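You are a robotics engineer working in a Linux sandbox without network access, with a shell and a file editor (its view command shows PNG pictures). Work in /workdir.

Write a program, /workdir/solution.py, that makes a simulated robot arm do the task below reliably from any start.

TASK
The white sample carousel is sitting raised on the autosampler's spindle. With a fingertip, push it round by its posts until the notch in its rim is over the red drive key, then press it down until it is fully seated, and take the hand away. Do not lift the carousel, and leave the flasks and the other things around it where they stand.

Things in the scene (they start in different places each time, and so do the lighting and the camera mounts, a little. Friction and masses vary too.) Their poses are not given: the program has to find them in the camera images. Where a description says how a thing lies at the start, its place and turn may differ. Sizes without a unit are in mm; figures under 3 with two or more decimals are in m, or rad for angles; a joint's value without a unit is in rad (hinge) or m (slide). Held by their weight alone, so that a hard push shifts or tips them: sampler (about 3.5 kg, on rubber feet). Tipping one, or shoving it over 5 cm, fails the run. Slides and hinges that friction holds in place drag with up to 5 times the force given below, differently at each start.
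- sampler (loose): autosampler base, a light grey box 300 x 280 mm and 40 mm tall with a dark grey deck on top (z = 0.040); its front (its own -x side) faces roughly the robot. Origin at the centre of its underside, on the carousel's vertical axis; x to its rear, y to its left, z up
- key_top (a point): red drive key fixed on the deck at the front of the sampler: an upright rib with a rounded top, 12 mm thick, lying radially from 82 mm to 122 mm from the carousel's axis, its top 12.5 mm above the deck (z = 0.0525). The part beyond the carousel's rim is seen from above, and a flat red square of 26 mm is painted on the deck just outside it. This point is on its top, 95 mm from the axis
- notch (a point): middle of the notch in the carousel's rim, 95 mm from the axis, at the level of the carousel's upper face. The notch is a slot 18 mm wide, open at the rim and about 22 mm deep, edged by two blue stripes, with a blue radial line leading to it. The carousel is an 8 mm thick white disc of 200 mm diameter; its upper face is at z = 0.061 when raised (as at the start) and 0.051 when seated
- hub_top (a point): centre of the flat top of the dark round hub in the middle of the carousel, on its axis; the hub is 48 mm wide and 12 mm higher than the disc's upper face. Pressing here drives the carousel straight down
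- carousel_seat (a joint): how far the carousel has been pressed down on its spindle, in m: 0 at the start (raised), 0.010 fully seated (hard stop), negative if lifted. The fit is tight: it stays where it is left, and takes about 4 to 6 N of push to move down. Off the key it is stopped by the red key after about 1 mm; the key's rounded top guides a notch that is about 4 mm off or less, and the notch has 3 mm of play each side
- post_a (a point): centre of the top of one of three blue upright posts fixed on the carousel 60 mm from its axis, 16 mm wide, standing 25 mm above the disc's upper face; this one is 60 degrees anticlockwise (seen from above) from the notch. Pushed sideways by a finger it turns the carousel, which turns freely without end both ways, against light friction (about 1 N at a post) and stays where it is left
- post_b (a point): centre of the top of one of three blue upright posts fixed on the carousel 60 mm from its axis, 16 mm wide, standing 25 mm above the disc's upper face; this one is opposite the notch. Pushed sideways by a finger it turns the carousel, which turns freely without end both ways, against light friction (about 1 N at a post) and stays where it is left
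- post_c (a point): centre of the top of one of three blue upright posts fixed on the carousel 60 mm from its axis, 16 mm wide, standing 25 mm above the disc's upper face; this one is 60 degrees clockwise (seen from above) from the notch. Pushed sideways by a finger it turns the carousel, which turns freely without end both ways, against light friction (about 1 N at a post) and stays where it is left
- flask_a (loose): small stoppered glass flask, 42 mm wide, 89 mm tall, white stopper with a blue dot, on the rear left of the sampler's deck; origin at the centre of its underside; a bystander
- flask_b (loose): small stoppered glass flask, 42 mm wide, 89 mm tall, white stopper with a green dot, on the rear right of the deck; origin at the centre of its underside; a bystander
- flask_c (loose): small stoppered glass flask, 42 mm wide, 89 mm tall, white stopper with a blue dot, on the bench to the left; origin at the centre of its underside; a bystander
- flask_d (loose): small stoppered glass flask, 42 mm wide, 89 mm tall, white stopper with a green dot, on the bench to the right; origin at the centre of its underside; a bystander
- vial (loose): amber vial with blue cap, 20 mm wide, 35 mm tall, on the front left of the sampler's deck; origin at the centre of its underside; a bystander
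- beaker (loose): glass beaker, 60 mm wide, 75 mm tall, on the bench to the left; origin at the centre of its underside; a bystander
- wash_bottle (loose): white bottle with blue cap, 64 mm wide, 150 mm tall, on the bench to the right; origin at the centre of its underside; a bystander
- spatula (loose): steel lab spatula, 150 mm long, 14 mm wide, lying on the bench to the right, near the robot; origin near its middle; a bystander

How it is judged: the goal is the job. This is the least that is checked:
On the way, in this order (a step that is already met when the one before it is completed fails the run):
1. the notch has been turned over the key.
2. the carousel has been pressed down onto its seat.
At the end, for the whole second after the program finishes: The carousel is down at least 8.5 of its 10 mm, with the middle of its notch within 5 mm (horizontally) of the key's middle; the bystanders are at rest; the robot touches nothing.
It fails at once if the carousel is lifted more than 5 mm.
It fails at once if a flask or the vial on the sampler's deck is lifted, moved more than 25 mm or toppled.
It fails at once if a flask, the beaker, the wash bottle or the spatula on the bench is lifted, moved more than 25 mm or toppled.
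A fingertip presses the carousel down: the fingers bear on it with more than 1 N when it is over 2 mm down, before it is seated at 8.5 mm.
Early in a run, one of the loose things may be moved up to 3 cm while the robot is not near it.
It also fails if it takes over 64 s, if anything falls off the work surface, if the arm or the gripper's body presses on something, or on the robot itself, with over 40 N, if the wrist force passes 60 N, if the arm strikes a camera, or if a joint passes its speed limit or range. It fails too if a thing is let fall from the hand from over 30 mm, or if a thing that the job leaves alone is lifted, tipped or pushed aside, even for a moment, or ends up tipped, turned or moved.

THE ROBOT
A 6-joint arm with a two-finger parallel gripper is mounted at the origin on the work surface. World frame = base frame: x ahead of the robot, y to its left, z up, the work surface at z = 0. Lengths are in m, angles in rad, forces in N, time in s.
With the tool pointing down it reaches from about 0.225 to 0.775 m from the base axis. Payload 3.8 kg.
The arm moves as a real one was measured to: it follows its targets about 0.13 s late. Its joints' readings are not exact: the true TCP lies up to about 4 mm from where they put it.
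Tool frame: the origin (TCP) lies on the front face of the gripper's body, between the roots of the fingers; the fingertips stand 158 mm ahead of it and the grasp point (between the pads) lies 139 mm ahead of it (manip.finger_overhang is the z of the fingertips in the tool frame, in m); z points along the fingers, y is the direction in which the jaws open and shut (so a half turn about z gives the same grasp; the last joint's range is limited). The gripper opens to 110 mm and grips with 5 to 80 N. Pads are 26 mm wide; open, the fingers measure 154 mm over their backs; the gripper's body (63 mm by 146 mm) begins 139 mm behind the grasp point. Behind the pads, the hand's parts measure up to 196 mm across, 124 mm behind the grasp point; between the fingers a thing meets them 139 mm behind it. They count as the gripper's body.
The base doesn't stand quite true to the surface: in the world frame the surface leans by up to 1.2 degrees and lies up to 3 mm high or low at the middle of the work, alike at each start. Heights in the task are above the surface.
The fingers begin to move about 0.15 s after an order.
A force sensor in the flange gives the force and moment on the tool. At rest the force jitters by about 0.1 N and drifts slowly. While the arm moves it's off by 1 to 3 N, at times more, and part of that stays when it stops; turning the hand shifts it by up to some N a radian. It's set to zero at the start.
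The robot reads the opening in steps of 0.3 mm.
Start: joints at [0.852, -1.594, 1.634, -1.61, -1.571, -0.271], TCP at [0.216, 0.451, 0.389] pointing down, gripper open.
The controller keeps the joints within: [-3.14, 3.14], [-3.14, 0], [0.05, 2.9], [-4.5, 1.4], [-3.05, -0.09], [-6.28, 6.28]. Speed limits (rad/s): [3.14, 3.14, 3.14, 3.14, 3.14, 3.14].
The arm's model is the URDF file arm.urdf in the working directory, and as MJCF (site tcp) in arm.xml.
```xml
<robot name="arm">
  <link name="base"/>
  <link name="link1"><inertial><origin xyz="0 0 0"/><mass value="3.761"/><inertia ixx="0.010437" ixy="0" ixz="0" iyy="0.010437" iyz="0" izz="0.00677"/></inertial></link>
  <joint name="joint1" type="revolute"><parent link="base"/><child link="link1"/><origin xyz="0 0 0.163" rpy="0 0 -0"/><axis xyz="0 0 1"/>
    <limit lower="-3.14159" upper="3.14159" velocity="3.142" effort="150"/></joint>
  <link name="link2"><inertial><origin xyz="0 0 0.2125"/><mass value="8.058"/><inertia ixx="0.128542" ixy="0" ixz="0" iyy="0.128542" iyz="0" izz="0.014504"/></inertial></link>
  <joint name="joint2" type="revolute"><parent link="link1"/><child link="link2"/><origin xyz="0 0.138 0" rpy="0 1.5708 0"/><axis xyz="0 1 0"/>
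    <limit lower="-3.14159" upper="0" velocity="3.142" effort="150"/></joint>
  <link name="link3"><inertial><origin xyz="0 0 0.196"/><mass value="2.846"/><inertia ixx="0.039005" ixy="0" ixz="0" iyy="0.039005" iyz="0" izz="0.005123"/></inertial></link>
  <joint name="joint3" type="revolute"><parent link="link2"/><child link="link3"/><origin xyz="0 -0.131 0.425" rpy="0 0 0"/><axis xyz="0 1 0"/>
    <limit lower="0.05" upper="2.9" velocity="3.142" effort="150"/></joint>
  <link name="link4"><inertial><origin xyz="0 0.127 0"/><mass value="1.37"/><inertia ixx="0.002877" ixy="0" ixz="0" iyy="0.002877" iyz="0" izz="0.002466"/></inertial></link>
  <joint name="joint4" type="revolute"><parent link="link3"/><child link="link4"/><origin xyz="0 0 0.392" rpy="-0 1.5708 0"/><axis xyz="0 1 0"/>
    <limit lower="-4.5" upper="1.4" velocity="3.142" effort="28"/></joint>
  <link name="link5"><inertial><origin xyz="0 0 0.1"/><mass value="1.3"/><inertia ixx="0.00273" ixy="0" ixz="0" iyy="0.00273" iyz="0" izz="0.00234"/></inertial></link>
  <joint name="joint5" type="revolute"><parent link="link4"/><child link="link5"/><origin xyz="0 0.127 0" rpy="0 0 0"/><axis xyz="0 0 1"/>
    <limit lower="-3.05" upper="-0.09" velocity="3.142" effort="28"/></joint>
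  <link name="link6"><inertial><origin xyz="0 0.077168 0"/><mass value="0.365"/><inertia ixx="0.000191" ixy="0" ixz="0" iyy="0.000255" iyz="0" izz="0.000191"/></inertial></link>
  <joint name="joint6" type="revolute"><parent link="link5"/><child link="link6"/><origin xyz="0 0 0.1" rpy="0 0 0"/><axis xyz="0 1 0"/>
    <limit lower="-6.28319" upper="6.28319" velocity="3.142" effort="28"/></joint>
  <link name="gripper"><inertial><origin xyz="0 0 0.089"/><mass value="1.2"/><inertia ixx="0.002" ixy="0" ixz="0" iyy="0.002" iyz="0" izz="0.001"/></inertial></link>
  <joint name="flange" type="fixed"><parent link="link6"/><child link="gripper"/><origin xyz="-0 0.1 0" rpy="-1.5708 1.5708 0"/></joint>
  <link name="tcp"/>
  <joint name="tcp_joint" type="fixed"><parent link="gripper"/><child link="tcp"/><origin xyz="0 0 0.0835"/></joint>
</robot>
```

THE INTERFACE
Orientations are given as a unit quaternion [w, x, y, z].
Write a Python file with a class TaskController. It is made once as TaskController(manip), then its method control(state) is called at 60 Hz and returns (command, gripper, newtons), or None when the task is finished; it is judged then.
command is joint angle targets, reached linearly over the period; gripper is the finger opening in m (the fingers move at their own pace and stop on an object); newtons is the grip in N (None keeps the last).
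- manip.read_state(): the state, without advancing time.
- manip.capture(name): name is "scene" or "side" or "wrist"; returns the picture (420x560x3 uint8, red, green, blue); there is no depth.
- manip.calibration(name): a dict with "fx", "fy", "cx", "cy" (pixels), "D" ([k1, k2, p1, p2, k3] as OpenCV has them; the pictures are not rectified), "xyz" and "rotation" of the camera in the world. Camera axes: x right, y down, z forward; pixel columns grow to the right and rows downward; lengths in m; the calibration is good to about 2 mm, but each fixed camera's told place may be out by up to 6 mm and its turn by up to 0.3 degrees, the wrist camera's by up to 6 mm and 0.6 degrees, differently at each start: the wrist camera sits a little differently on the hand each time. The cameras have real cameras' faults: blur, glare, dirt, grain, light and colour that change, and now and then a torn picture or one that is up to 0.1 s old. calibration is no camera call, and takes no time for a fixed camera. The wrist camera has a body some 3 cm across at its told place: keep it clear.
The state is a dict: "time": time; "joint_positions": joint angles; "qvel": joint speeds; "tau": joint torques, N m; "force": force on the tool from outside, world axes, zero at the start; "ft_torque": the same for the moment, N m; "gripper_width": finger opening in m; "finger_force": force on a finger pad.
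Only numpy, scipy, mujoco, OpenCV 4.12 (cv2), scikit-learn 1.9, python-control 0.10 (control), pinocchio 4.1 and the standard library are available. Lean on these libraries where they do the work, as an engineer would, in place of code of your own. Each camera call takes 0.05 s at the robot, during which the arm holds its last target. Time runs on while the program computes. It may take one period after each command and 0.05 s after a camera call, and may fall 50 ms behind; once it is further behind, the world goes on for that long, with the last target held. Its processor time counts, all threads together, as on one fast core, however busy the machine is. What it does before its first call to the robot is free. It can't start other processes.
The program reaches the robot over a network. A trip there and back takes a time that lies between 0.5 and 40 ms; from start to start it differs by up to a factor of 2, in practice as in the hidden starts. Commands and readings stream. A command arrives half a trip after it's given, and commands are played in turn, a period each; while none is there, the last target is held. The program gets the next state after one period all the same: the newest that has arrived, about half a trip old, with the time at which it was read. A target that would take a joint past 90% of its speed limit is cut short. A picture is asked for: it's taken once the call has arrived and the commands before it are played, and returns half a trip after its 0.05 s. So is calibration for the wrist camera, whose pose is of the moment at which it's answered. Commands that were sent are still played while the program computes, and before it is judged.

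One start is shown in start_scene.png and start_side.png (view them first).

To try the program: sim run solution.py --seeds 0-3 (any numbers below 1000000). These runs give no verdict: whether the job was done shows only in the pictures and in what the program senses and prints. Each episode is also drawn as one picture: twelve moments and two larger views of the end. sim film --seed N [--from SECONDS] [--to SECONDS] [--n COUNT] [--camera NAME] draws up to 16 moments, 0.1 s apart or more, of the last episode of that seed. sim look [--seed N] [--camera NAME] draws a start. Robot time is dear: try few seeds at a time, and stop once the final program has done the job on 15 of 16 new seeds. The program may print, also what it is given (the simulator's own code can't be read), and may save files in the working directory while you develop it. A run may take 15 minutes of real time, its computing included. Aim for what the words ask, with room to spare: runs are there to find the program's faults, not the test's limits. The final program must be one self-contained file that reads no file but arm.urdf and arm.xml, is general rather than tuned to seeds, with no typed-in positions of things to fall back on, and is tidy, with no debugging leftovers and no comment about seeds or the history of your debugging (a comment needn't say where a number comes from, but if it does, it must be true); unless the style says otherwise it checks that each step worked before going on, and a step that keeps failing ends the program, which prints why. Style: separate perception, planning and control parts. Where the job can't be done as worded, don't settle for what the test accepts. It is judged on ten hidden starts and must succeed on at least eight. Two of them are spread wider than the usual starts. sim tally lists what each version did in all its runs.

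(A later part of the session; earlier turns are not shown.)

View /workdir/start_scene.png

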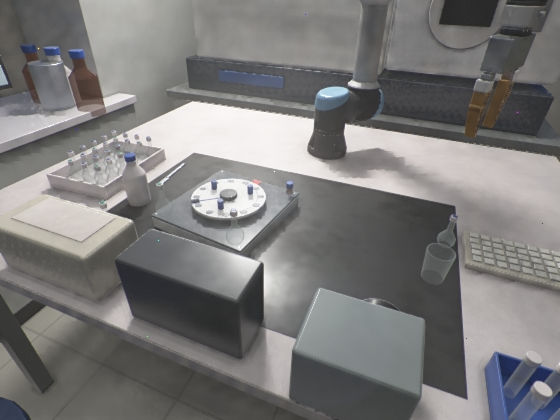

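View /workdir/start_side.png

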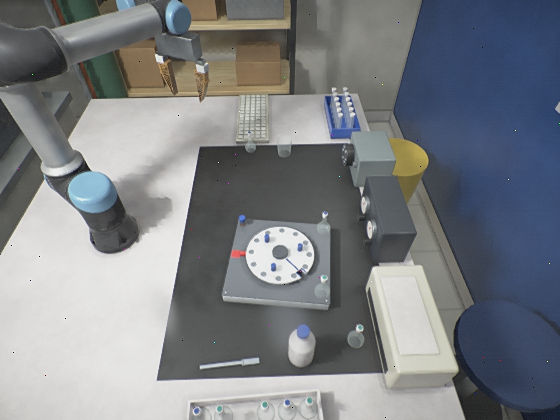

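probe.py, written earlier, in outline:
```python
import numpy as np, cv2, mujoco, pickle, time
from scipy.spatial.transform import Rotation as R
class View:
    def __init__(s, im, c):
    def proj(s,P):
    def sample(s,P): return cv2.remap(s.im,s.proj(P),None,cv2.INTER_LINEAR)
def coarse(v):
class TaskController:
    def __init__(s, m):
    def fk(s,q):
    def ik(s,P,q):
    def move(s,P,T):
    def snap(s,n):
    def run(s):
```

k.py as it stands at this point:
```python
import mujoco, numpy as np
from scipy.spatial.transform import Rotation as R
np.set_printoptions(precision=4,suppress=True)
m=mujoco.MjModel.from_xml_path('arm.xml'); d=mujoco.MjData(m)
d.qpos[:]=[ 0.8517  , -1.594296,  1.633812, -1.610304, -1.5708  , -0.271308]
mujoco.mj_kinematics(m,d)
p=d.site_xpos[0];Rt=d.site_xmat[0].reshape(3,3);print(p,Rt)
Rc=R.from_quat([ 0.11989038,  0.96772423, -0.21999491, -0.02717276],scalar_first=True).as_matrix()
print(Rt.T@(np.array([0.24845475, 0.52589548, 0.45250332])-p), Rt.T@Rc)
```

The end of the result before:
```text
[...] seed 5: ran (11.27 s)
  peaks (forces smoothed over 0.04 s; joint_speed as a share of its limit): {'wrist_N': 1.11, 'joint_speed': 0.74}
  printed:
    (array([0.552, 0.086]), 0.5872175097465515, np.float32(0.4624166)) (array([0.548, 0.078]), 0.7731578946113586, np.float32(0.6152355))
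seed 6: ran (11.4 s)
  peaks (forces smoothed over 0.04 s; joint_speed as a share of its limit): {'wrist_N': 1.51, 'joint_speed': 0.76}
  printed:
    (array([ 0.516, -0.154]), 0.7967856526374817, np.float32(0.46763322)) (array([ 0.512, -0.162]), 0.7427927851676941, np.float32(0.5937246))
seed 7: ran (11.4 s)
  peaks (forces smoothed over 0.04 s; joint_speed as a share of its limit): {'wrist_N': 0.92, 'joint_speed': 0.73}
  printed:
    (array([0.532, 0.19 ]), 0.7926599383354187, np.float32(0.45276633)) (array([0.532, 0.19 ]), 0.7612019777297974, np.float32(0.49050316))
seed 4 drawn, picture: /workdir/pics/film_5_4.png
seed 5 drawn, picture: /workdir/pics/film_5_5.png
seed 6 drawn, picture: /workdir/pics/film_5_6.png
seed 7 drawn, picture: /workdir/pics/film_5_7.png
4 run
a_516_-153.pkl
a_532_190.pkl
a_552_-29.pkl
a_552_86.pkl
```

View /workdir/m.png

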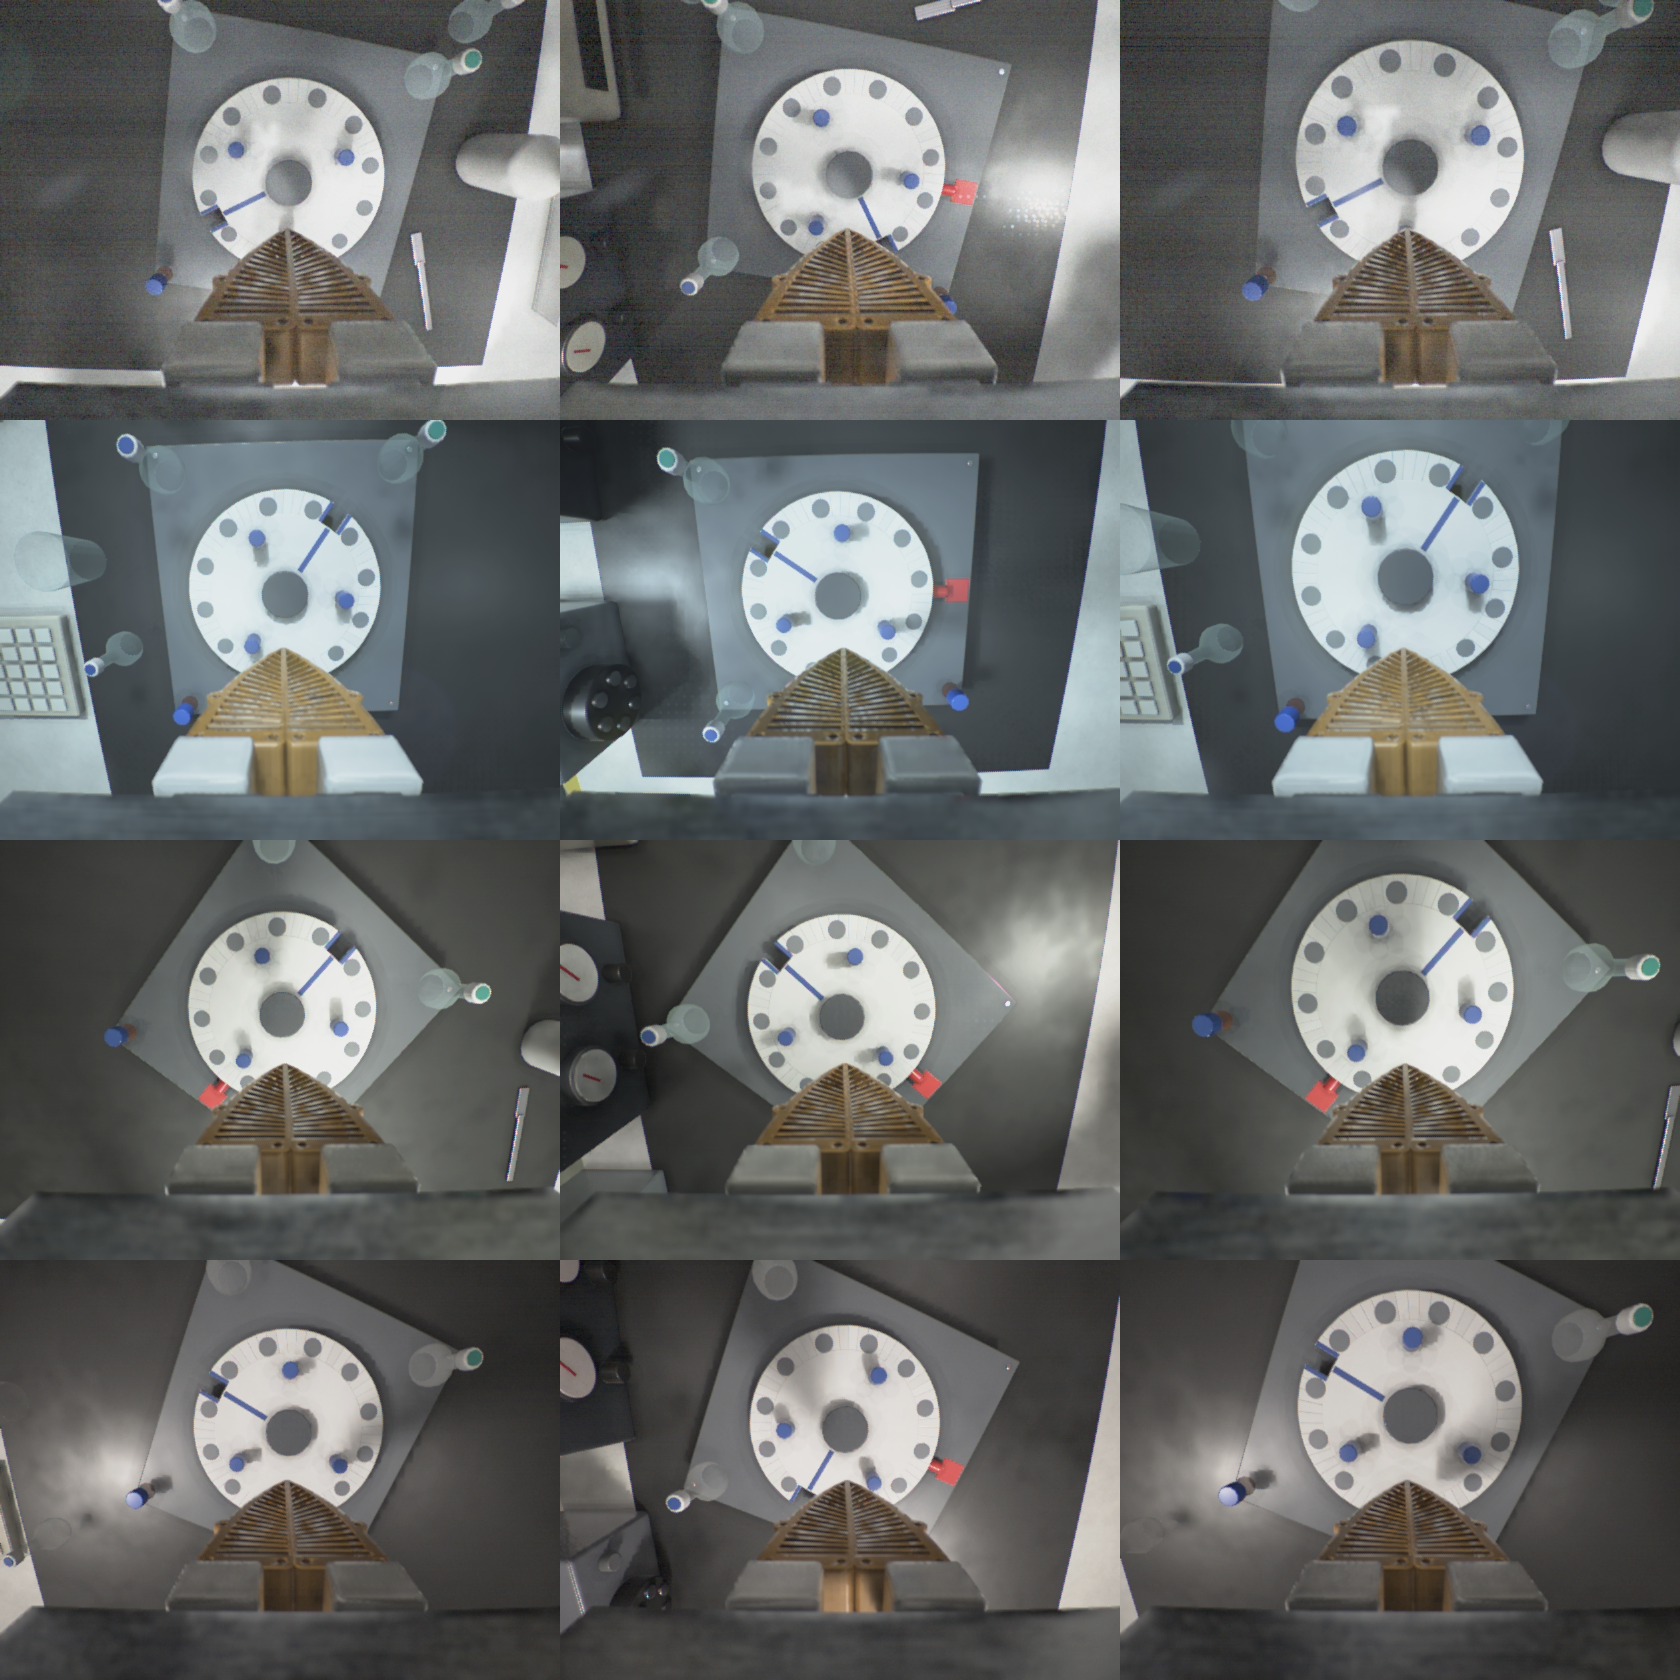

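```bash
cd /workdir; cat > k.py <<'E'
import mujoco, numpy as np,pickle,glob,cv2
from probe import *
np.set_printoptions(precision=4,suppress=True)
m=mujoco.MjModel.from_xml_path('arm.xml'); d=mujoco.MjData(m)
ims=[]
for f in sorted(glob.glob('data/a*')):
  rec=pickle.load(open(f,'rb'))
  for n,im,c,q,P in rec:
    if n!='wrist': continue
    d.qpos[:]=q; mujoco.mj_kinematics(m,d)
    p=d.site_xpos[0];Rt=d.site_xmat[0].reshape(3,3); v=View(im,c)
    print(Rt.T@(v.p-p), R.from_matrix(Rt.T@v.R).as_rotvec(), p-[0,0,.1578]-P[:3])
  v=View(*rec[4][1:3]); c=coarse(View(*rec[0][1:3]))[0]
  a=np.arange(-400,400)*.0004; X,Y=np.meshgrid(a,-a)
  ims.append(v.sample(np.stack([X+c[0],Y+c[1],X*0+.061],-1)))
cv2.imwrite('m.png',np.vstack([np.hstack(ims[:2]),np.hstack(ims[2:])])[...,::-1])
E
python3 k.py
```

View /workdir/m.png

```text
[-0.0816  0.0037 -0.0636] [-0.1933  0.1937 -1.5629] [-0.  0.  0.]
[-0.0816  0.0037 -0.0636] [-0.1933  0.1937 -1.5627] [0. 0. 0.]
[-0.0816  0.0037 -0.0636] [-0.1933  0.1937 -1.5627] [0. 0. 0.]
[-0.0816  0.0038 -0.0636] [-0.1933  0.1937 -1.563 ] [ 0. -0.  0.]
[-0.0816  0.0037 -0.0636] [-0.1933  0.1937 -1.5629] [ 0. -0.  0.]
[-0.0816  0.0037 -0.0636] [-0.1933  0.1937 -1.5627] [ 0. -0.  0.]
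[-0.0816  0.0037 -0.0636] [-0.1933  0.1937 -1.5627] [-0.  0. -0.]
[-0.0816  0.0037 -0.0636] [-0.1933  0.1937 -1.563 ] [ 0. -0.  0.]
[-0.0816  0.0037 -0.0636] [-0.1933  0.1937 -1.5628] [0. 0. 0.]
[-0.0816  0.0037 -0.0636] [-0.1933  0.1937 -1.5627] [ 0.  0. -0.]
[-0.0816  0.0037 -0.0636] [-0.1933  0.1937 -1.5628] [-0.  0. -0.]
[-0.0816  0.0037 -0.0636] [-0.1933  0.1937 -1.5629] [-0.  0. -0.]
[-0.0816  0.0037 -0.0636] [-0.1933  0.1937 -1.5628] [-0.  0.  0.]
[-0.0816  0.0037 -0.0636] [-0.1933  0.1937 -1.5628] [ 0. -0.  0.]
[-0.0816  0.0037 -0.0636] [-0.1933  0.1937 -1.5628] [-0. -0. -0.]
[-0.0816  0.0037 -0.0636] [-0.1933  0.1937 -1.5629] [0. 0. 0.]
```

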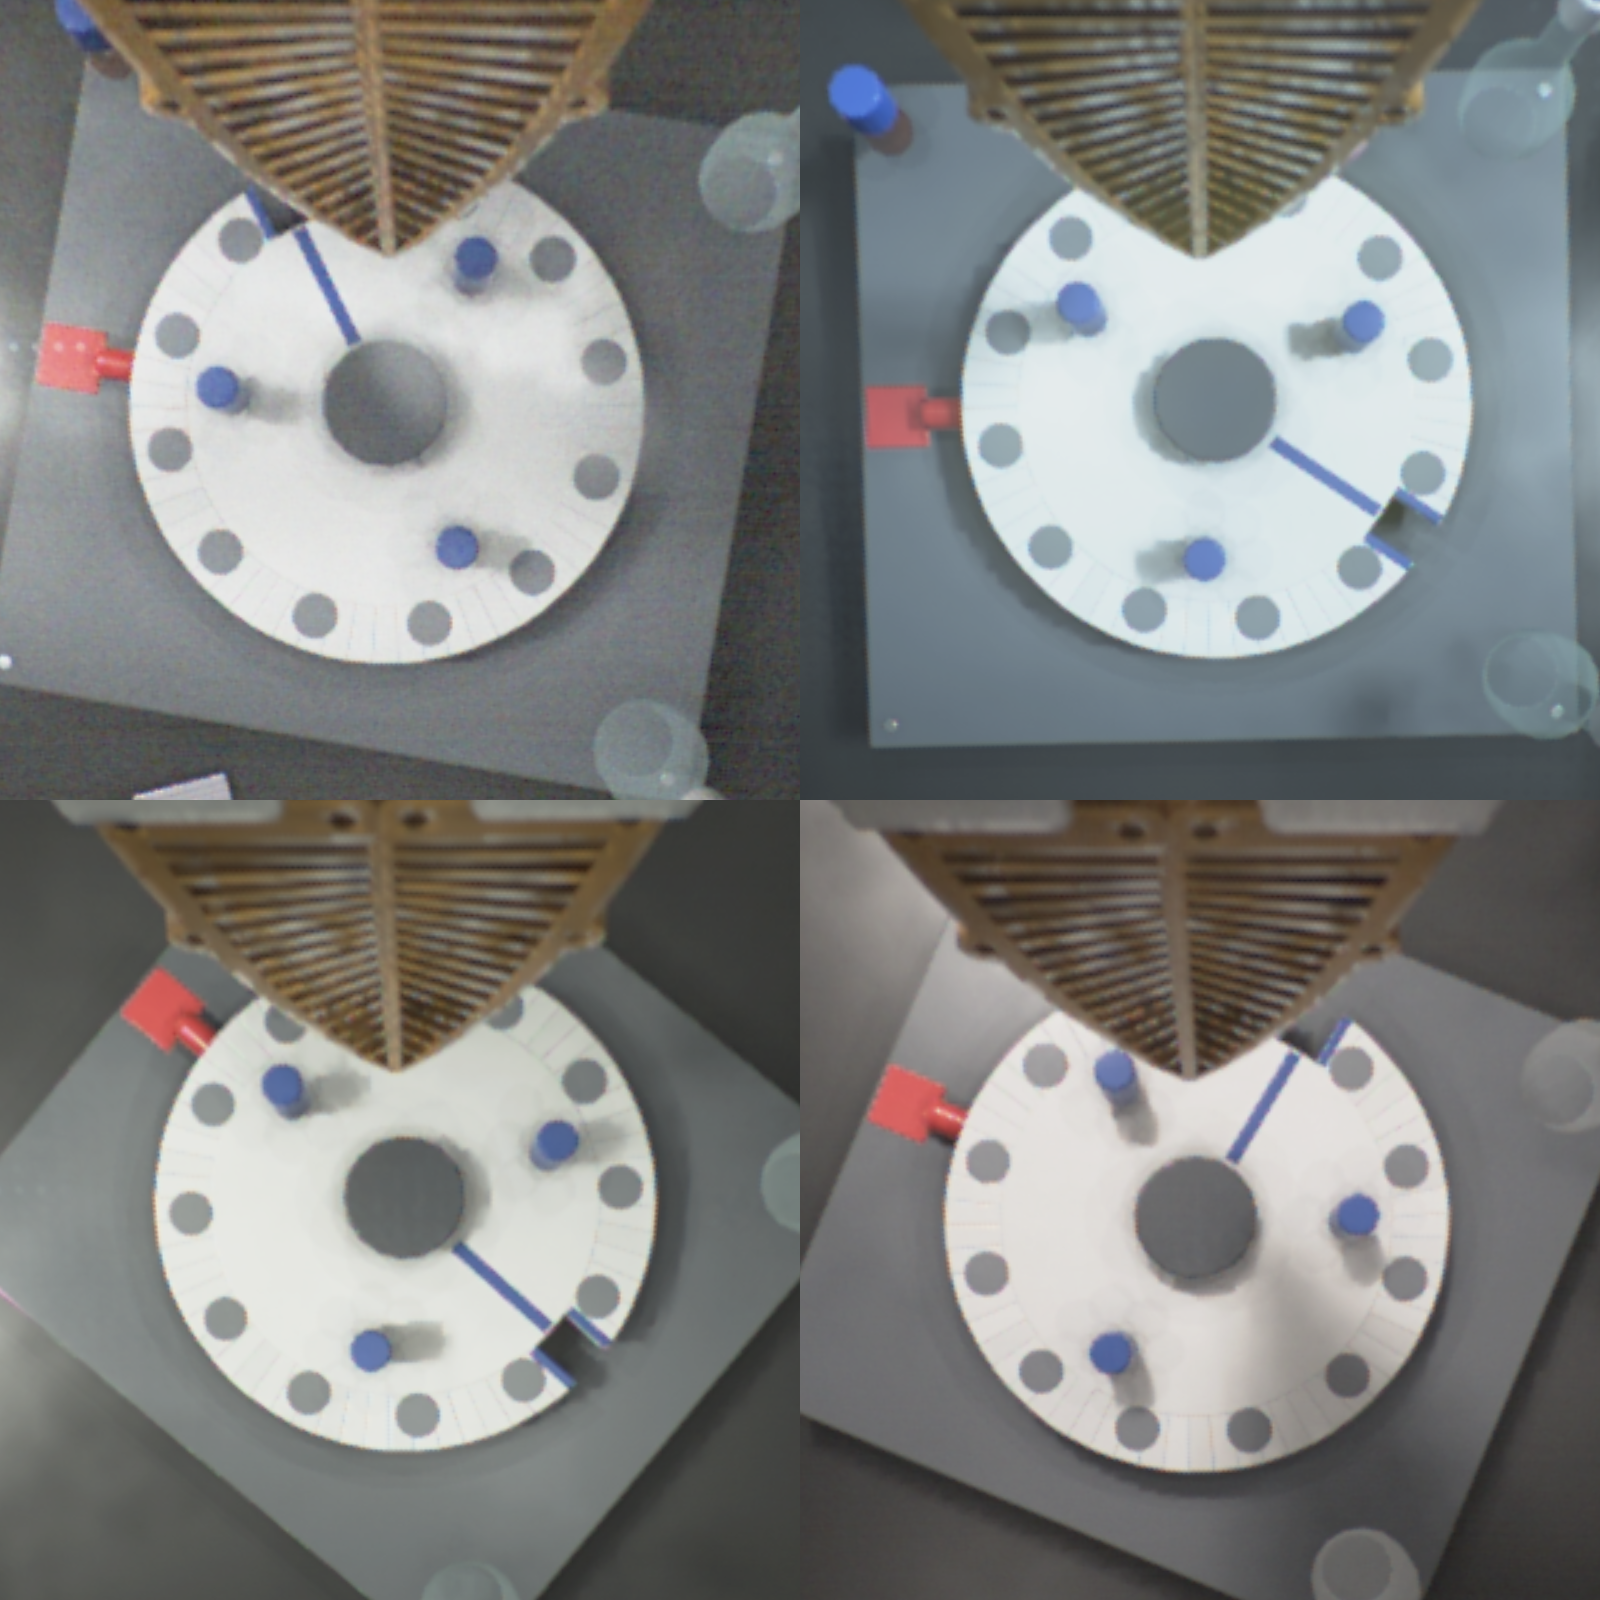

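```bash
cd /workdir; cat > solution.py <<'E'
"""Turn the autosampler's carousel until its notch is over the key, then seat it.

Perception  finds the disc with the fixed cameras and measures it with the wrist camera.
Planning    lays out fingertip poses in polar coordinates about the carousel's axis.
Control     streams the motions, watches the wrist force and checks every step.

Units are m, rad, N and s. Bearings are anticlockwise from the world's x axis.
"""
from dataclasses import dataclass
from typing import Optional

import cv2
import mujoco
import numpy as np
from scipy.ndimage import gaussian_filter1d
from scipy.optimize import least_squares
from scipy.spatial.transform import Rotation

cv2.setNumThreads(1)
DEG = np.pi / 180

# The carousel and its key.
DISC_RADIUS = 0.100
DISC_HEIGHT = 0.061
DECK_BELOW_DISC = 0.021
HUB_RADIUS = 0.024
HUB_ABOVE_DISC = 0.012
POST_CIRCLE = 0.060
POST_ABOVE_DISC = 0.025
POST_BEARINGS = np.array([60, 180, -60]) * DEG
NOTCH_CIRCLE = 0.095
LINE_WIDTH = 0.005
KEY_SQUARE_WIDTH = 0.026
SEAT_TRAVEL = 0.010


class StepFailed(Exception):
    """A step of the job cannot be completed; the message says why."""


def wrap(angle):
    return (angle + np.pi) % (2 * np.pi) - np.pi


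def plane_points(centre, bearing, along, across=0.0):
    """Level points `along` a bearing from `centre` and `across` to its left (broadcast)."""
    bearing, along, across = np.broadcast_arrays(bearing, along, across)
    c, s = np.cos(bearing), np.sin(bearing)
    return centre + np.stack([along * c - across * s, along * s + across * c, 0.0 * c], -1)


# ------------------------------------------------------------------------------ perception

class Picture:
    """A calibrated picture that is read at world points."""

    def __init__(self, image, calibration, fingertip=None):
        self.image = image.astype(np.float32)
        self.calibration = calibration
        self.origin = np.asarray(calibration["xyz"], float)
        self.axes = Rotation.from_quat(calibration["rotation"], scalar_first=True).as_matrix()
        self.fingertip = fingertip

    def pixels(self, points):
        cal = self.calibration
        k1, k2, p1, p2, k3 = cal["D"]
        local = (points - self.origin) @ self.axes
        depth = np.maximum(local[..., 2], 1e-3)
        x, y = local[..., 0] / depth, local[..., 1] / depth
        r2 = np.minimum(x * x + y * y, 1.5)
        radial = 1 + r2 * (k1 + r2 * (k2 + r2 * k3))
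        u = x * radial + 2 * p1 * x * y + p2 * (r2 + 2 * x * x)
        v = y * radial + 2 * p2 * x * y + p1 * (r2 + 2 * y * y)
        return np.stack([cal["fx"] * u + cal["cx"], cal["fy"] * v + cal["cy"]], -1)

    def colours(self, points):
        """RGB at a two-dimensional array of world points."""
        return cv2.remap(self.image, self.pixels(points).astype(np.float32), None,
                         cv2.INTER_LINEAR, borderMode=cv2.BORDER_REPLICATE)

    def sees(self, points):
        """Which points are in the wrist picture and clear of the shut fingers' wedge."""
        pixels = self.pixels(points)
        inside = np.all((pixels > 2) & (pixels < np.array(self.image.shape[1::-1]) - 3), -1)
        right, down = np.moveaxis(pixels - self.pixels(self.fingertip[:3]), -1, 0)
        below_apex = down + 34
        return inside & (np.abs(right) > 1.4 * below_apex)


@dataclass
class Sighting:
    """The middle of the disc's upper face, and the bearings of the notch and the key."""
    centre: np.ndarray
    notch: float
    key: Optional[float]


def disc_likeness(picture, xs, ys, height):
    """Correlation with a white disc with a dark hub, for centres on an evenly spaced grid."""
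    step = xs[1] - xs[0]
    half = int(1.25 * DISC_RADIUS / step)
    offsets = np.arange(-half, half + 1) * step
    radius = np.hypot(*np.meshgrid(offsets, offsets))
    template = ((radius > HUB_RADIUS) & (radius < DISC_RADIUS)).astype(np.float32)
    x, y = np.meshgrid(*(v[0] + np.arange(-half, len(v) + half) * step for v in (xs, ys)))
    white = picture.colours(np.stack([x, y, np.full_like(x, height)], -1)).min(-1)
    return cv2.matchTemplate(white, template, cv2.TM_CCOEFF_NORMED)


def best_on_grid(score, xs, ys, height):
    row, column = np.unravel_index(np.argmax(score), score.shape)
    return np.array([xs[column], ys[row], height]), score[row, column]


def locate_disc(pictures):
    """Rough centre of the disc within the arm's reach from the fixed cameras, or None."""
    xs, ys = np.arange(0.1, 0.8, 0.005), np.arange(-0.7, 0.7, 0.005)
    score = np.mean([disc_likeness(p, xs, ys, DISC_HEIGHT) for p in pictures], axis=0)
    reach = np.hypot(*np.meshgrid(xs, ys))
    score[(reach < 0.25) | (reach > 0.78)] = 0
    centre, likeness = best_on_grid(score, xs, ys, DISC_HEIGHT)
    return centre if likeness > 0.4 else None


def fit_rim(picture, centre, window):
    """Fit the rim within `window` of its expected place; its apparent size gives the height."""
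    bearings = np.arange(0, 360, 3) * DEG
    radii = DISC_RADIUS + np.arange(-window, window, 0.00025)
    rays = plane_points(centre, bearings[:, None], radii)
    fall = -gaussian_filter1d(picture.colours(rays)[..., 1], 4, axis=1, order=1)
    edges = rays[np.arange(len(rays)), fall.argmax(1)]
    strength = fall.max(1)
    edges = edges[picture.sees(edges) & (strength > 0.35 * np.median(strength)), :2]
    if len(edges) < 50:
        return None
    fit = least_squares(lambda c: np.hypot(*(edges - c[:2]).T) - c[2],
                        [*centre[:2], DISC_RADIUS], loss="cauchy", f_scale=0.0005)
    if np.mean(np.abs(fit.fun) < 0.001) < 0.7 or abs(fit.x[2] / DISC_RADIUS - 1) > 0.1:
        return None
    apparent = np.array([*fit.x[:2], centre[2]])
    return picture.origin + (apparent - picture.origin) * DISC_RADIUS / fit.x[2]


def stripe_bearing(picture, centre, bearing, radii, width, signal):
    """Refine the bearing of a radial stripe from both edges of its colour `signal`."""
    step = 0.0001
    across = np.arange(-width / 2 - 0.006, width / 2 + 0.006, step)
    for _ in range(2):
        points = plane_points(centre, bearing, radii[:, None], across)
        rows = picture.sees(points).all(1)
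        if rows.mean() < 0.4:
            return None
        profile = signal(picture.colours(points[rows])).mean(0)
        slope = gaussian_filter1d(profile, 7, order=1)
        span = round(width / step)
        left_edge = np.argmax(slope[:-span] - slope[span:])
        bearing += (across[left_edge] + width / 2) / radii[rows].mean()
    return bearing


def ring_profile(picture, centre, radii, signal):
    """Mean of a colour signal round a ring, per degree; zero where the ring is hidden."""
    points = plane_points(centre, np.arange(360)[:, None] * DEG, radii)
    return (signal(picture.colours(points)) * picture.sees(points)).mean(1)


def measure_carousel(picture, guess):
    """Sighting of the carousel near `guess` in a wrist picture, or None."""
    offsets = np.arange(-0.06, 0.061, 0.003)
    xs, ys = guess[0] + offsets, guess[1] + offsets
    centre, _ = best_on_grid(disc_likeness(picture, xs, ys, guess[2]), xs, ys, guess[2])
    for window in (0.012, 0.004):
        centre = fit_rim(picture, centre, window)
        if centre is None:
            return None

    face = plane_points(centre, np.arange(0, 360, 5)[:, None] * DEG, np.array([0.04, 0.05, 0.07]))
    white = np.median(picture.colours(face)[picture.sees(face)], axis=0)

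    def blue(rgb):
        return (rgb / white) @ [-0.5, -0.5, 1.0]

    def red(rgb):
        return (rgb / white) @ [1.0, -0.5, -0.5]

    # The posts fix the bearing up to a third of a turn; the blue line picks the third.
    line = ring_profile(picture, centre, np.arange(0.032, 0.046, 0.002), blue)
    posts = ring_profile(picture, centre + [0, 0, POST_ABOVE_DISC],
                         POST_CIRCLE + np.arange(-0.004, 0.005, 0.002), blue)
    line, posts = (gaussian_filter1d(p, 2, mode="wrap") for p in (line, posts))
    at_posts = np.mean([np.roll(posts, -round(b / DEG)) for b in POST_BEARINGS], axis=0)
    best = np.argmax(line + at_posts)
    if min(line[best], at_posts[best]) < 0.04:
        return None
    notch = stripe_bearing(picture, centre, best * DEG, np.arange(0.036, 0.074, 0.001),
                           LINE_WIDTH, lambda rgb: -rgb[..., :2].sum(-1))
    if notch is None:
        return None

    deck = centre - [0, 0, DECK_BELOW_DISC]
    square = np.arange(0.127, 0.144, 0.001)
    redness = gaussian_filter1d(ring_profile(picture, deck, square[::3], red), 3, mode="wrap")
    key = None
    if redness.max() - np.median(redness) > 0.1:
        key = stripe_bearing(picture, deck, np.argmax(redness) * DEG, square,
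                             KEY_SQUARE_WIDTH, red)
    return Sighting(centre, notch, key)


def median_bearing(bearings):
    return bearings[0] + np.median(wrap(np.array(bearings) - bearings[0]))


def consensus(sightings):
    """Merge the sightings once three of them agree; torn or stale pictures drop out."""
    for one in sightings:
        group = [s for s in sightings if np.linalg.norm(s.centre - one.centre) < 0.0015
                 and abs(wrap(s.notch - one.notch)) < 0.5 * DEG]
        if len(group) >= 3:
            keys = [s.key for s in group if s.key is not None]
            return Sighting(np.median([s.centre for s in group], axis=0),
                            median_bearing([s.notch for s in group]),
                            median_bearing(keys) if len(keys) >= 2 else None)
    return None


def fit_axis(yaws, centres):
    """Split centres seen at several hand yaws into the true one and the camera mount's error.

    The mount's error turns with the hand. Returns the centre, that error (as x + iy in the
    hand's frame) and the worst residual.
    """
    centres = np.array(centres)
    seen = centres[:, 0] + 1j * centres[:, 1]
    model = np.stack([np.ones(len(yaws)), np.exp(1j * np.array(yaws))], 1)
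    axis, mount = np.linalg.lstsq(model, seen, rcond=None)[0]
    residual = np.abs(model @ [axis, mount] - seen).max()
    return np.array([axis.real, axis.imag, centres[:, 2].mean()]), mount, residual


# -------------------------------------------------------------------------------- planning
# A fingertip pose is (x, y, z, yaw) with the hand pointing down. Round the carousel the hand's
# x axis points away from the axis: the back of a finger faces the posts, and the camera,
# which sits on the hand's -x side, stays about over the hub.

TRAVEL_HEIGHT = 0.23
VIEW_RADIUS = 0.072
VIEW_ABOVE_DISC = 0.09
PUSH_RADIUS = 0.058
PUSH_ABOVE_DISC = 0.011
ENTRY_LAG = 36 * DEG       # the finger goes down this far behind its post
FIRST_STOP_LAG = 25 * DEG  # more than the finger trails a post that it touches


def polar_pose(centre, radius, bearing, height):
    return np.append(plane_points(centre, bearing, radius) + [0, 0, height], bearing)


def view_pose(centre, bearing):
    return polar_pose(centre, VIEW_RADIUS, bearing, VIEW_ABOVE_DISC)


def survey_bearings(centre, yaw):
    """Three bearings over the half circle that faces the robot, starting nearest `yaw`."""
    front = np.arctan2(centre[1], centre[0]) - np.pi
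    bearings = front + np.array([90, 0, -90]) * DEG
    return bearings if yaw > front else bearings[::-1]


@dataclass
class Push:
    """An arc of the fingertip: its sense (+1 anticlockwise) and its end bearings."""
    sense: float
    entry: float
    first_stop: float


def plan_push(centre, notch, key):
    """Push the short way round on the post behind the notch, so the notch stays in view."""
    turn = wrap(key - notch)
    sense = 1.0 if turn >= 0 else -1.0
    post = notch - sense * POST_BEARINGS[0]
    entry, first_stop = post - sense * ENTRY_LAG, post + turn - sense * FIRST_STOP_LAG
    # The last joint is mid-range when the hand's x axis points at the robot's base.
    neutral = np.arctan2(centre[1], centre[0]) - np.pi
    middle = (entry + first_stop) / 2
    whole_turns = neutral + wrap(middle - neutral) - middle
    return Push(sense, entry + whole_turns, first_stop + whole_turns)


def trim_step(remaining):
    """Advance of the finger for a remaining turn; long ones stop a little short."""
    return remaining - 1.5 * DEG if remaining > 4 * DEG else remaining


# --------------------------------------------------------------------------------- control

RATE = 60
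GRIP_FORCE = 60.0
SETTLE_TIME = 0.35
TRIM_TOLERANCE = 0.4 * DEG
ALIGN_TOLERANCE = 0.002 / NOTCH_CIRCLE
PRESS_FORCE_LIMIT = 40.0


class Arm:
    """Fingertip motions. Each is a generator of joint targets, one per control period."""

    def __init__(self, manip):
        self.model = mujoco.MjModel.from_xml_path("arm.xml")
        self.data = mujoco.MjData(self.model)
        self.site = self.model.site("tcp").id
        self.overhang = manip.finger_overhang
        self.state = manip.read_state()
        self.target = np.array(self.state["joint_positions"], float)
        self.pose = self.measured_pose()

    def forward(self, joints):
        self.data.qpos[:] = joints
        mujoco.mj_kinematics(self.model, self.data)
        mujoco.mj_comPos(self.model, self.data)
        axes = self.data.site_xmat[self.site].reshape(3, 3).copy()
        return self.data.site_xpos[self.site] + self.overhang * axes[:, 2], axes

    def measured_pose(self):
        tip, axes = self.forward(self.state["joint_positions"])
        return np.append(tip, np.arctan2(axes[1, 0], axes[0, 0]))

    def command(self, pose):
        """Joint targets for a fingertip pose close to the last one."""
        wanted = Rotation.from_euler("xz", [np.pi, pose[3]]).as_matrix()
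        jacobian = np.zeros((6, 6))
        joints = self.target.copy()
        for _ in range(2):
            tip, axes = self.forward(joints)
            mujoco.mj_jac(self.model, self.data, jacobian[:3], jacobian[3:], tip,
                          self.model.site_bodyid[self.site])
            twist = Rotation.from_matrix(wanted @ axes.T).as_rotvec()
            joints += np.linalg.solve(jacobian, np.concatenate([pose[:3] - tip, twist]))
        low, high = self.model.jnt_range.T
        if np.any((joints < low) | (joints > high)) or np.abs(joints - self.target).max() > 0.1:
            raise StepFailed("the carousel is out of the arm's reach")
        self.target, self.pose = joints, np.array(pose)
        return joints

    def hold(self, seconds=SETTLE_TIME):
        for _ in range(round(seconds * RATE)):
            yield self.target

    def follow(self, path, seconds, force_limit):
        """Follow path(0..1) with minimum jerk. Returns False if the force stopped it."""
        start_force = np.array(self.state["force"])
        for t in np.linspace(0, 1, int(max(seconds, 0.3) * RATE) + 1)[1:]:
            if np.linalg.norm(self.state["force"] - start_force) > force_limit:
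                return False
            yield self.command(path(t ** 3 * (10 - 15 * t + 6 * t * t)))
        return True

    def line(self, goal, speed=0.15, force_limit=np.inf):
        start, change = self.pose, goal - self.pose
        seconds = max(np.linalg.norm(change[:3]) / speed, abs(change[3]) / 1.1)
        return (yield from self.follow(lambda s: start + s * change, seconds + 0.2, force_limit))

    def rise_to(self, height):
        yield from self.line(np.array([*self.pose[:2], max(height, self.pose[2]), self.pose[3]]))

    def orbit(self, centre, bearing, speed=1.1, force_limit=np.inf):
        """Swing the hand about the vertical through `centre` until its yaw is `bearing`."""
        start, sweep = self.pose, bearing - self.pose[3]
        x, y, z = start[:3] - centre

        def path(s):
            return np.append(plane_points(centre, s * sweep, x, y) + [0, 0, z],
                             start[3] + s * sweep)

        return (yield from self.follow(path, abs(sweep) / speed + 0.2, force_limit))


class TaskController:
    def __init__(self, manip):
        self.manip = manip
        self.arm = Arm(manip)
        self.centre = None
        self.mount_error = 0j
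        self.key = None
        self.job = self.run()

    def control(self, state):
        self.arm.state = state
        joints = next(self.job, None)
        return None if joints is None else (joints, 0.0, GRIP_FORCE)

    def report(self, text):
        print(f"[{self.arm.state['time']:5.1f} s] {text}")

    def run(self):
        try:
            sighting = yield from self.survey()
            for _ in range(3):
                raised = yield from self.align(sighting)
                sighting = yield from self.seat(raised)
                if sighting is None:
                    break
            else:
                raise StepFailed("the carousel does not go down onto its seat")
            self.report("done")
        except StepFailed as failure:
            self.report(f"stopped: {failure}")
        yield from self.arm.rise_to(TRAVEL_HEIGHT)
        yield from self.arm.hold()

    def look(self, need_key=False):
        """Let the arm settle and measure the carousel. Returns a Sighting, or None."""
        yield from self.arm.hold()
        calibration = self.manip.calibration("wrist")
        sightings = []
        for _ in range(8):
            picture = Picture(self.manip.capture("wrist"), calibration, self.arm.pose)
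            sighting = measure_carousel(picture, self.centre)
            if sighting is not None and not (need_key and sighting.key is None):
                sightings.append(sighting)
            agreed = consensus(sightings)
            if agreed is not None:
                error = self.mount_error * np.exp(1j * self.arm.pose[3])
                agreed.centre -= [error.real, error.imag, 0]
                return agreed
        return None

    def inspect(self):
        """Measure notch and key in the same pictures, from another side if the view is poor."""
        bearing = self.arm.pose[3]
        for swing in (0, 40 * DEG, -40 * DEG, 80 * DEG):
            yield from self.arm.line(view_pose(self.centre, bearing + swing))
            sighting = yield from self.look(need_key=True)
            if sighting is not None:
                self.key = sighting.key
                return sighting
        raise StepFailed("the notch and the key cannot be seen")

    def survey(self):
        """Find the carousel's axis, notch and key, and calibrate the wrist camera's mount."""
        for _ in range(3):
            pictures = [Picture(self.manip.capture(name), self.manip.calibration(name))
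                        for name in ("side", "scene")]
            rough = locate_disc(pictures)
            if self.centre is None:
                if rough is None:
                    continue
                self.centre = rough
            bearings = survey_bearings(self.centre, self.arm.pose[3])
            above = view_pose(self.centre, bearings[0])
            above[2] = TRAVEL_HEIGHT
            yield from self.arm.rise_to(TRAVEL_HEIGHT)
            yield from self.arm.line(above, speed=0.25)
            first = yield from self.look()
            if first is None:
                self.centre = None
                continue
            self.centre, self.mount_error = first.centre, 0j
            yield from self.arm.line(view_pose(self.centre, bearings[0]))
            seen = {}
            for bearing in bearings:
                yield from self.arm.orbit(self.centre, bearing)
                seen[bearing] = yield from self.look()
            seen = {bearing: s for bearing, s in seen.items() if s is not None}
            keys = [s.key for s in seen.values() if s.key is not None]
            if len(seen) < 2 or not keys:
                continue
            centre, mount, residual = fit_axis(list(seen), [s.centre for s in seen.values()])
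            self.report(f"survey {centre} {mount*1000} {residual*1000} {[(s.centre.round(4), round(s.notch/DEG,2), s.key and round(s.key/DEG,2)) for s in seen.values()]}")
            if residual < 0.002 and abs(mount) < 0.015:
                self.centre, self.mount_error, self.key = centre, mount, median_bearing(keys)
                return Sighting(centre, median_bearing([s.notch for s in seen.values()]), self.key)
        raise StepFailed("the carousel and its key were not found")

    def align(self, sighting):
        """Turn the carousel until a look from above finds the notch over the key."""
        pushes = 0
        while abs(wrap(sighting.key - sighting.notch)) > ALIGN_TOLERANCE:
            if pushes == 4:
                raise StepFailed("the notch does not come to rest over the key")
            pushes += 1
            yield from self.push(plan_push(self.centre, sighting.notch, sighting.key))
            sighting = yield from self.inspect()
            self.centre[:2] = sighting.centre[:2]
            off = wrap(sighting.key - sighting.notch) * NOTCH_CIRCLE
            self.report(f"turned: the notch is {1000 * off:+.1f} mm from the key")
        return sighting

    def push(self, plan):
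        """Go down behind a post, push it round, trim by sight and come up again."""
        arm = self.arm
        yield from arm.orbit(self.centre, plan.entry)
        above = yield from self.look()
        if above is None or np.linalg.norm((above.centre - self.centre)[:2]) > 0.004:
            return
        entry = polar_pose(self.centre, PUSH_RADIUS, plan.entry, PUSH_ABOVE_DISC)
        yield from arm.line(entry + [0, 0, POST_ABOVE_DISC, 0])
        free = yield from arm.line(entry, speed=0.04, force_limit=8.0)
        if free:
            free = yield from arm.orbit(self.centre, plan.first_stop, 0.6, force_limit=20.0)
            for _ in range(10):
                sighting = (yield from self.look()) if free else None
                if sighting is None:
                    break
                remaining = plan.sense * wrap(self.key - sighting.notch)
                self.report(f"rem {remaining/DEG:.2f} lag {(plan.sense*wrap(sighting.notch-arm.pose[3]))/DEG-60:.2f} key {sighting.key and wrap(sighting.key-self.key)/DEG} c {(sighting.centre-self.centre).round(4)} F {arm.state['force'].round(1)}")
                if remaining < TRIM_TOLERANCE:
                    break
                goal = arm.pose[3] + plan.sense * trim_step(remaining)
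                free = yield from arm.orbit(self.centre, goal, 0.3, force_limit=20.0)
            yield from arm.orbit(self.centre, arm.pose[3] - plan.sense * 10 * DEG, 0.5)
        if not free:
            self.report("the finger met an unexpected force")
        yield from arm.rise_to(self.centre[2] + 2 * POST_ABOVE_DISC)

    def seat(self, raised):
        """Press the hub. Returns None once seated, else a new sighting to start again from."""
        arm = self.arm
        bearing = arm.pose[3]
        yield from arm.line(polar_pose(self.centre, 0, bearing, HUB_ABOVE_DISC + 0.03))
        yield from arm.line(polar_pose(self.centre, 0, bearing, HUB_ABOVE_DISC + 0.01), 0.06)
        yield from arm.hold()
        f0 = arm.state["force"][2]
        log = []
        while arm.pose[2] > self.centre[2] - 0.01:
            f = arm.state["force"][2] - f0
            log.append((arm.state['time'], arm.pose[2], arm.measured_pose()[2], f))
            if f > 30: break
            yield arm.command(arm.pose - [0, 0, 0.004 / RATE, 0])
        for _ in range(20):
            log.append((arm.state['time'], arm.pose[2], arm.measured_pose()[2], arm.state["force"][2] - f0))
            yield arm.target
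        self.log = np.array(log) - [0, self.centre[2]+.012, self.centre[2]+.012, 0]
        yield from arm.rise_to(self.centre[2] + 2 * POST_ABOVE_DISC)
        after = yield from self.inspect()
        self.report(f"drop {raised.centre - after.centre} off {wrap(after.key-after.notch)*95}")
E
cat > k.py <<'E'
import pickle,glob,time
from solution import *
np.set_printoptions(precision=4,suppress=True)
for f in sorted(glob.glob('data/a*')):
  rec=pickle.load(open(f,'rb'))
  t=time.time(); c=locate_disc([Picture(*r[1:3]) for r in rec[:2]]); print(c,time.time()-t)
  for n,im,cal,q,P in rec:
    if n!='wrist': continue
    t=time.time();p=Picture(im,cal,P); s=measure_carousel(p,c)
    print(p.pixels(P[:3]), s and (s.centre, s.notch/DEG, s.key and s.key/DEG), time.time()-t)
E
python3 k.py
```

```text
[ 0.515 -0.16   0.061] 1.44987154006958
[284.0256 241.2115] (array([ 0.5133, -0.1586,  0.0702]), np.float64(116.21025974133234), np.float64(170.16976527263134)) 0.03291463851928711
[284.0256 241.214 ] (array([ 0.5113, -0.1592,  0.0698]), np.float64(116.10512987066613), None) 0.019751548767089844
[284.0282 241.213 ] None 0.01883530616760254
[284.0258 241.214 ] (array([ 0.5115, -0.1591,  0.0696]), np.float64(116.21025974133234), None) 0.01994776725769043
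[0.535 0.19  0.061] 0.536668062210083
[284.0223 241.2109] (array([0.5357, 0.1862, 0.0671]), np.float64(325.99999999999994), np.float64(181.21220659078918)) 0.024313926696777344
[284.0243 241.2129] (array([0.5358, 0.1886, 0.0667]), np.float64(326.10512987066613), None) 0.021007776260375977
[284.0254 241.2108] (array([0.5383, 0.1884, 0.0671]), np.float64(325.8948701293337), np.float64(181.36338022763238)) 0.02306842803955078
[284.0247 241.213 ] (array([0.536 , 0.1888, 0.0662]), np.float64(326.2102597413323), None) 0.020122766494750977
[ 0.55  -0.03   0.061] 0.030709266662597656
[284.0234 241.2111] (array([ 0.5533, -0.0281,  0.0613]), np.float64(318.4743506466689), np.float64(140.66046945473727)) 0.029545307159423828
[284.0242 241.2137] (array([ 0.5545, -0.0288,  0.0613]), np.float64(318.57948051733507), None) 0.026120901107788086
[284.0262 241.2121] (array([ 0.5539, -0.0301,  0.0614]), np.float64(318.4205194826647), np.float64(140.74535209105292)) 0.026875972747802734
[284.0244 241.2139] (array([ 0.5546, -0.0286,  0.0609]), np.float64(318.52564935333095), None) 0.025622844696044922
[0.55  0.08  0.061] 0.02643895149230957
[284.0292 241.215 ] (array([0.5543, 0.0873, 0.0631]), np.float64(59.42051948266475), np.float64(157.254647908947)) 0.028061389923095703
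[284.0307 241.2172] (array([0.557 , 0.0807, 0.0629]), np.float64(59.525649353330955), None) 0.023005008697509766
[284.0321 241.2154] (array([0.5506, 0.0779, 0.0633]), np.float64(59.421254752393025), np.float64(157.29708922710483)) 0.025624752044677734
[284.0309 241.2176] (array([0.557 , 0.0807, 0.0628]), np.float64(59.47435064666889), None) 0.02006697654724121
```

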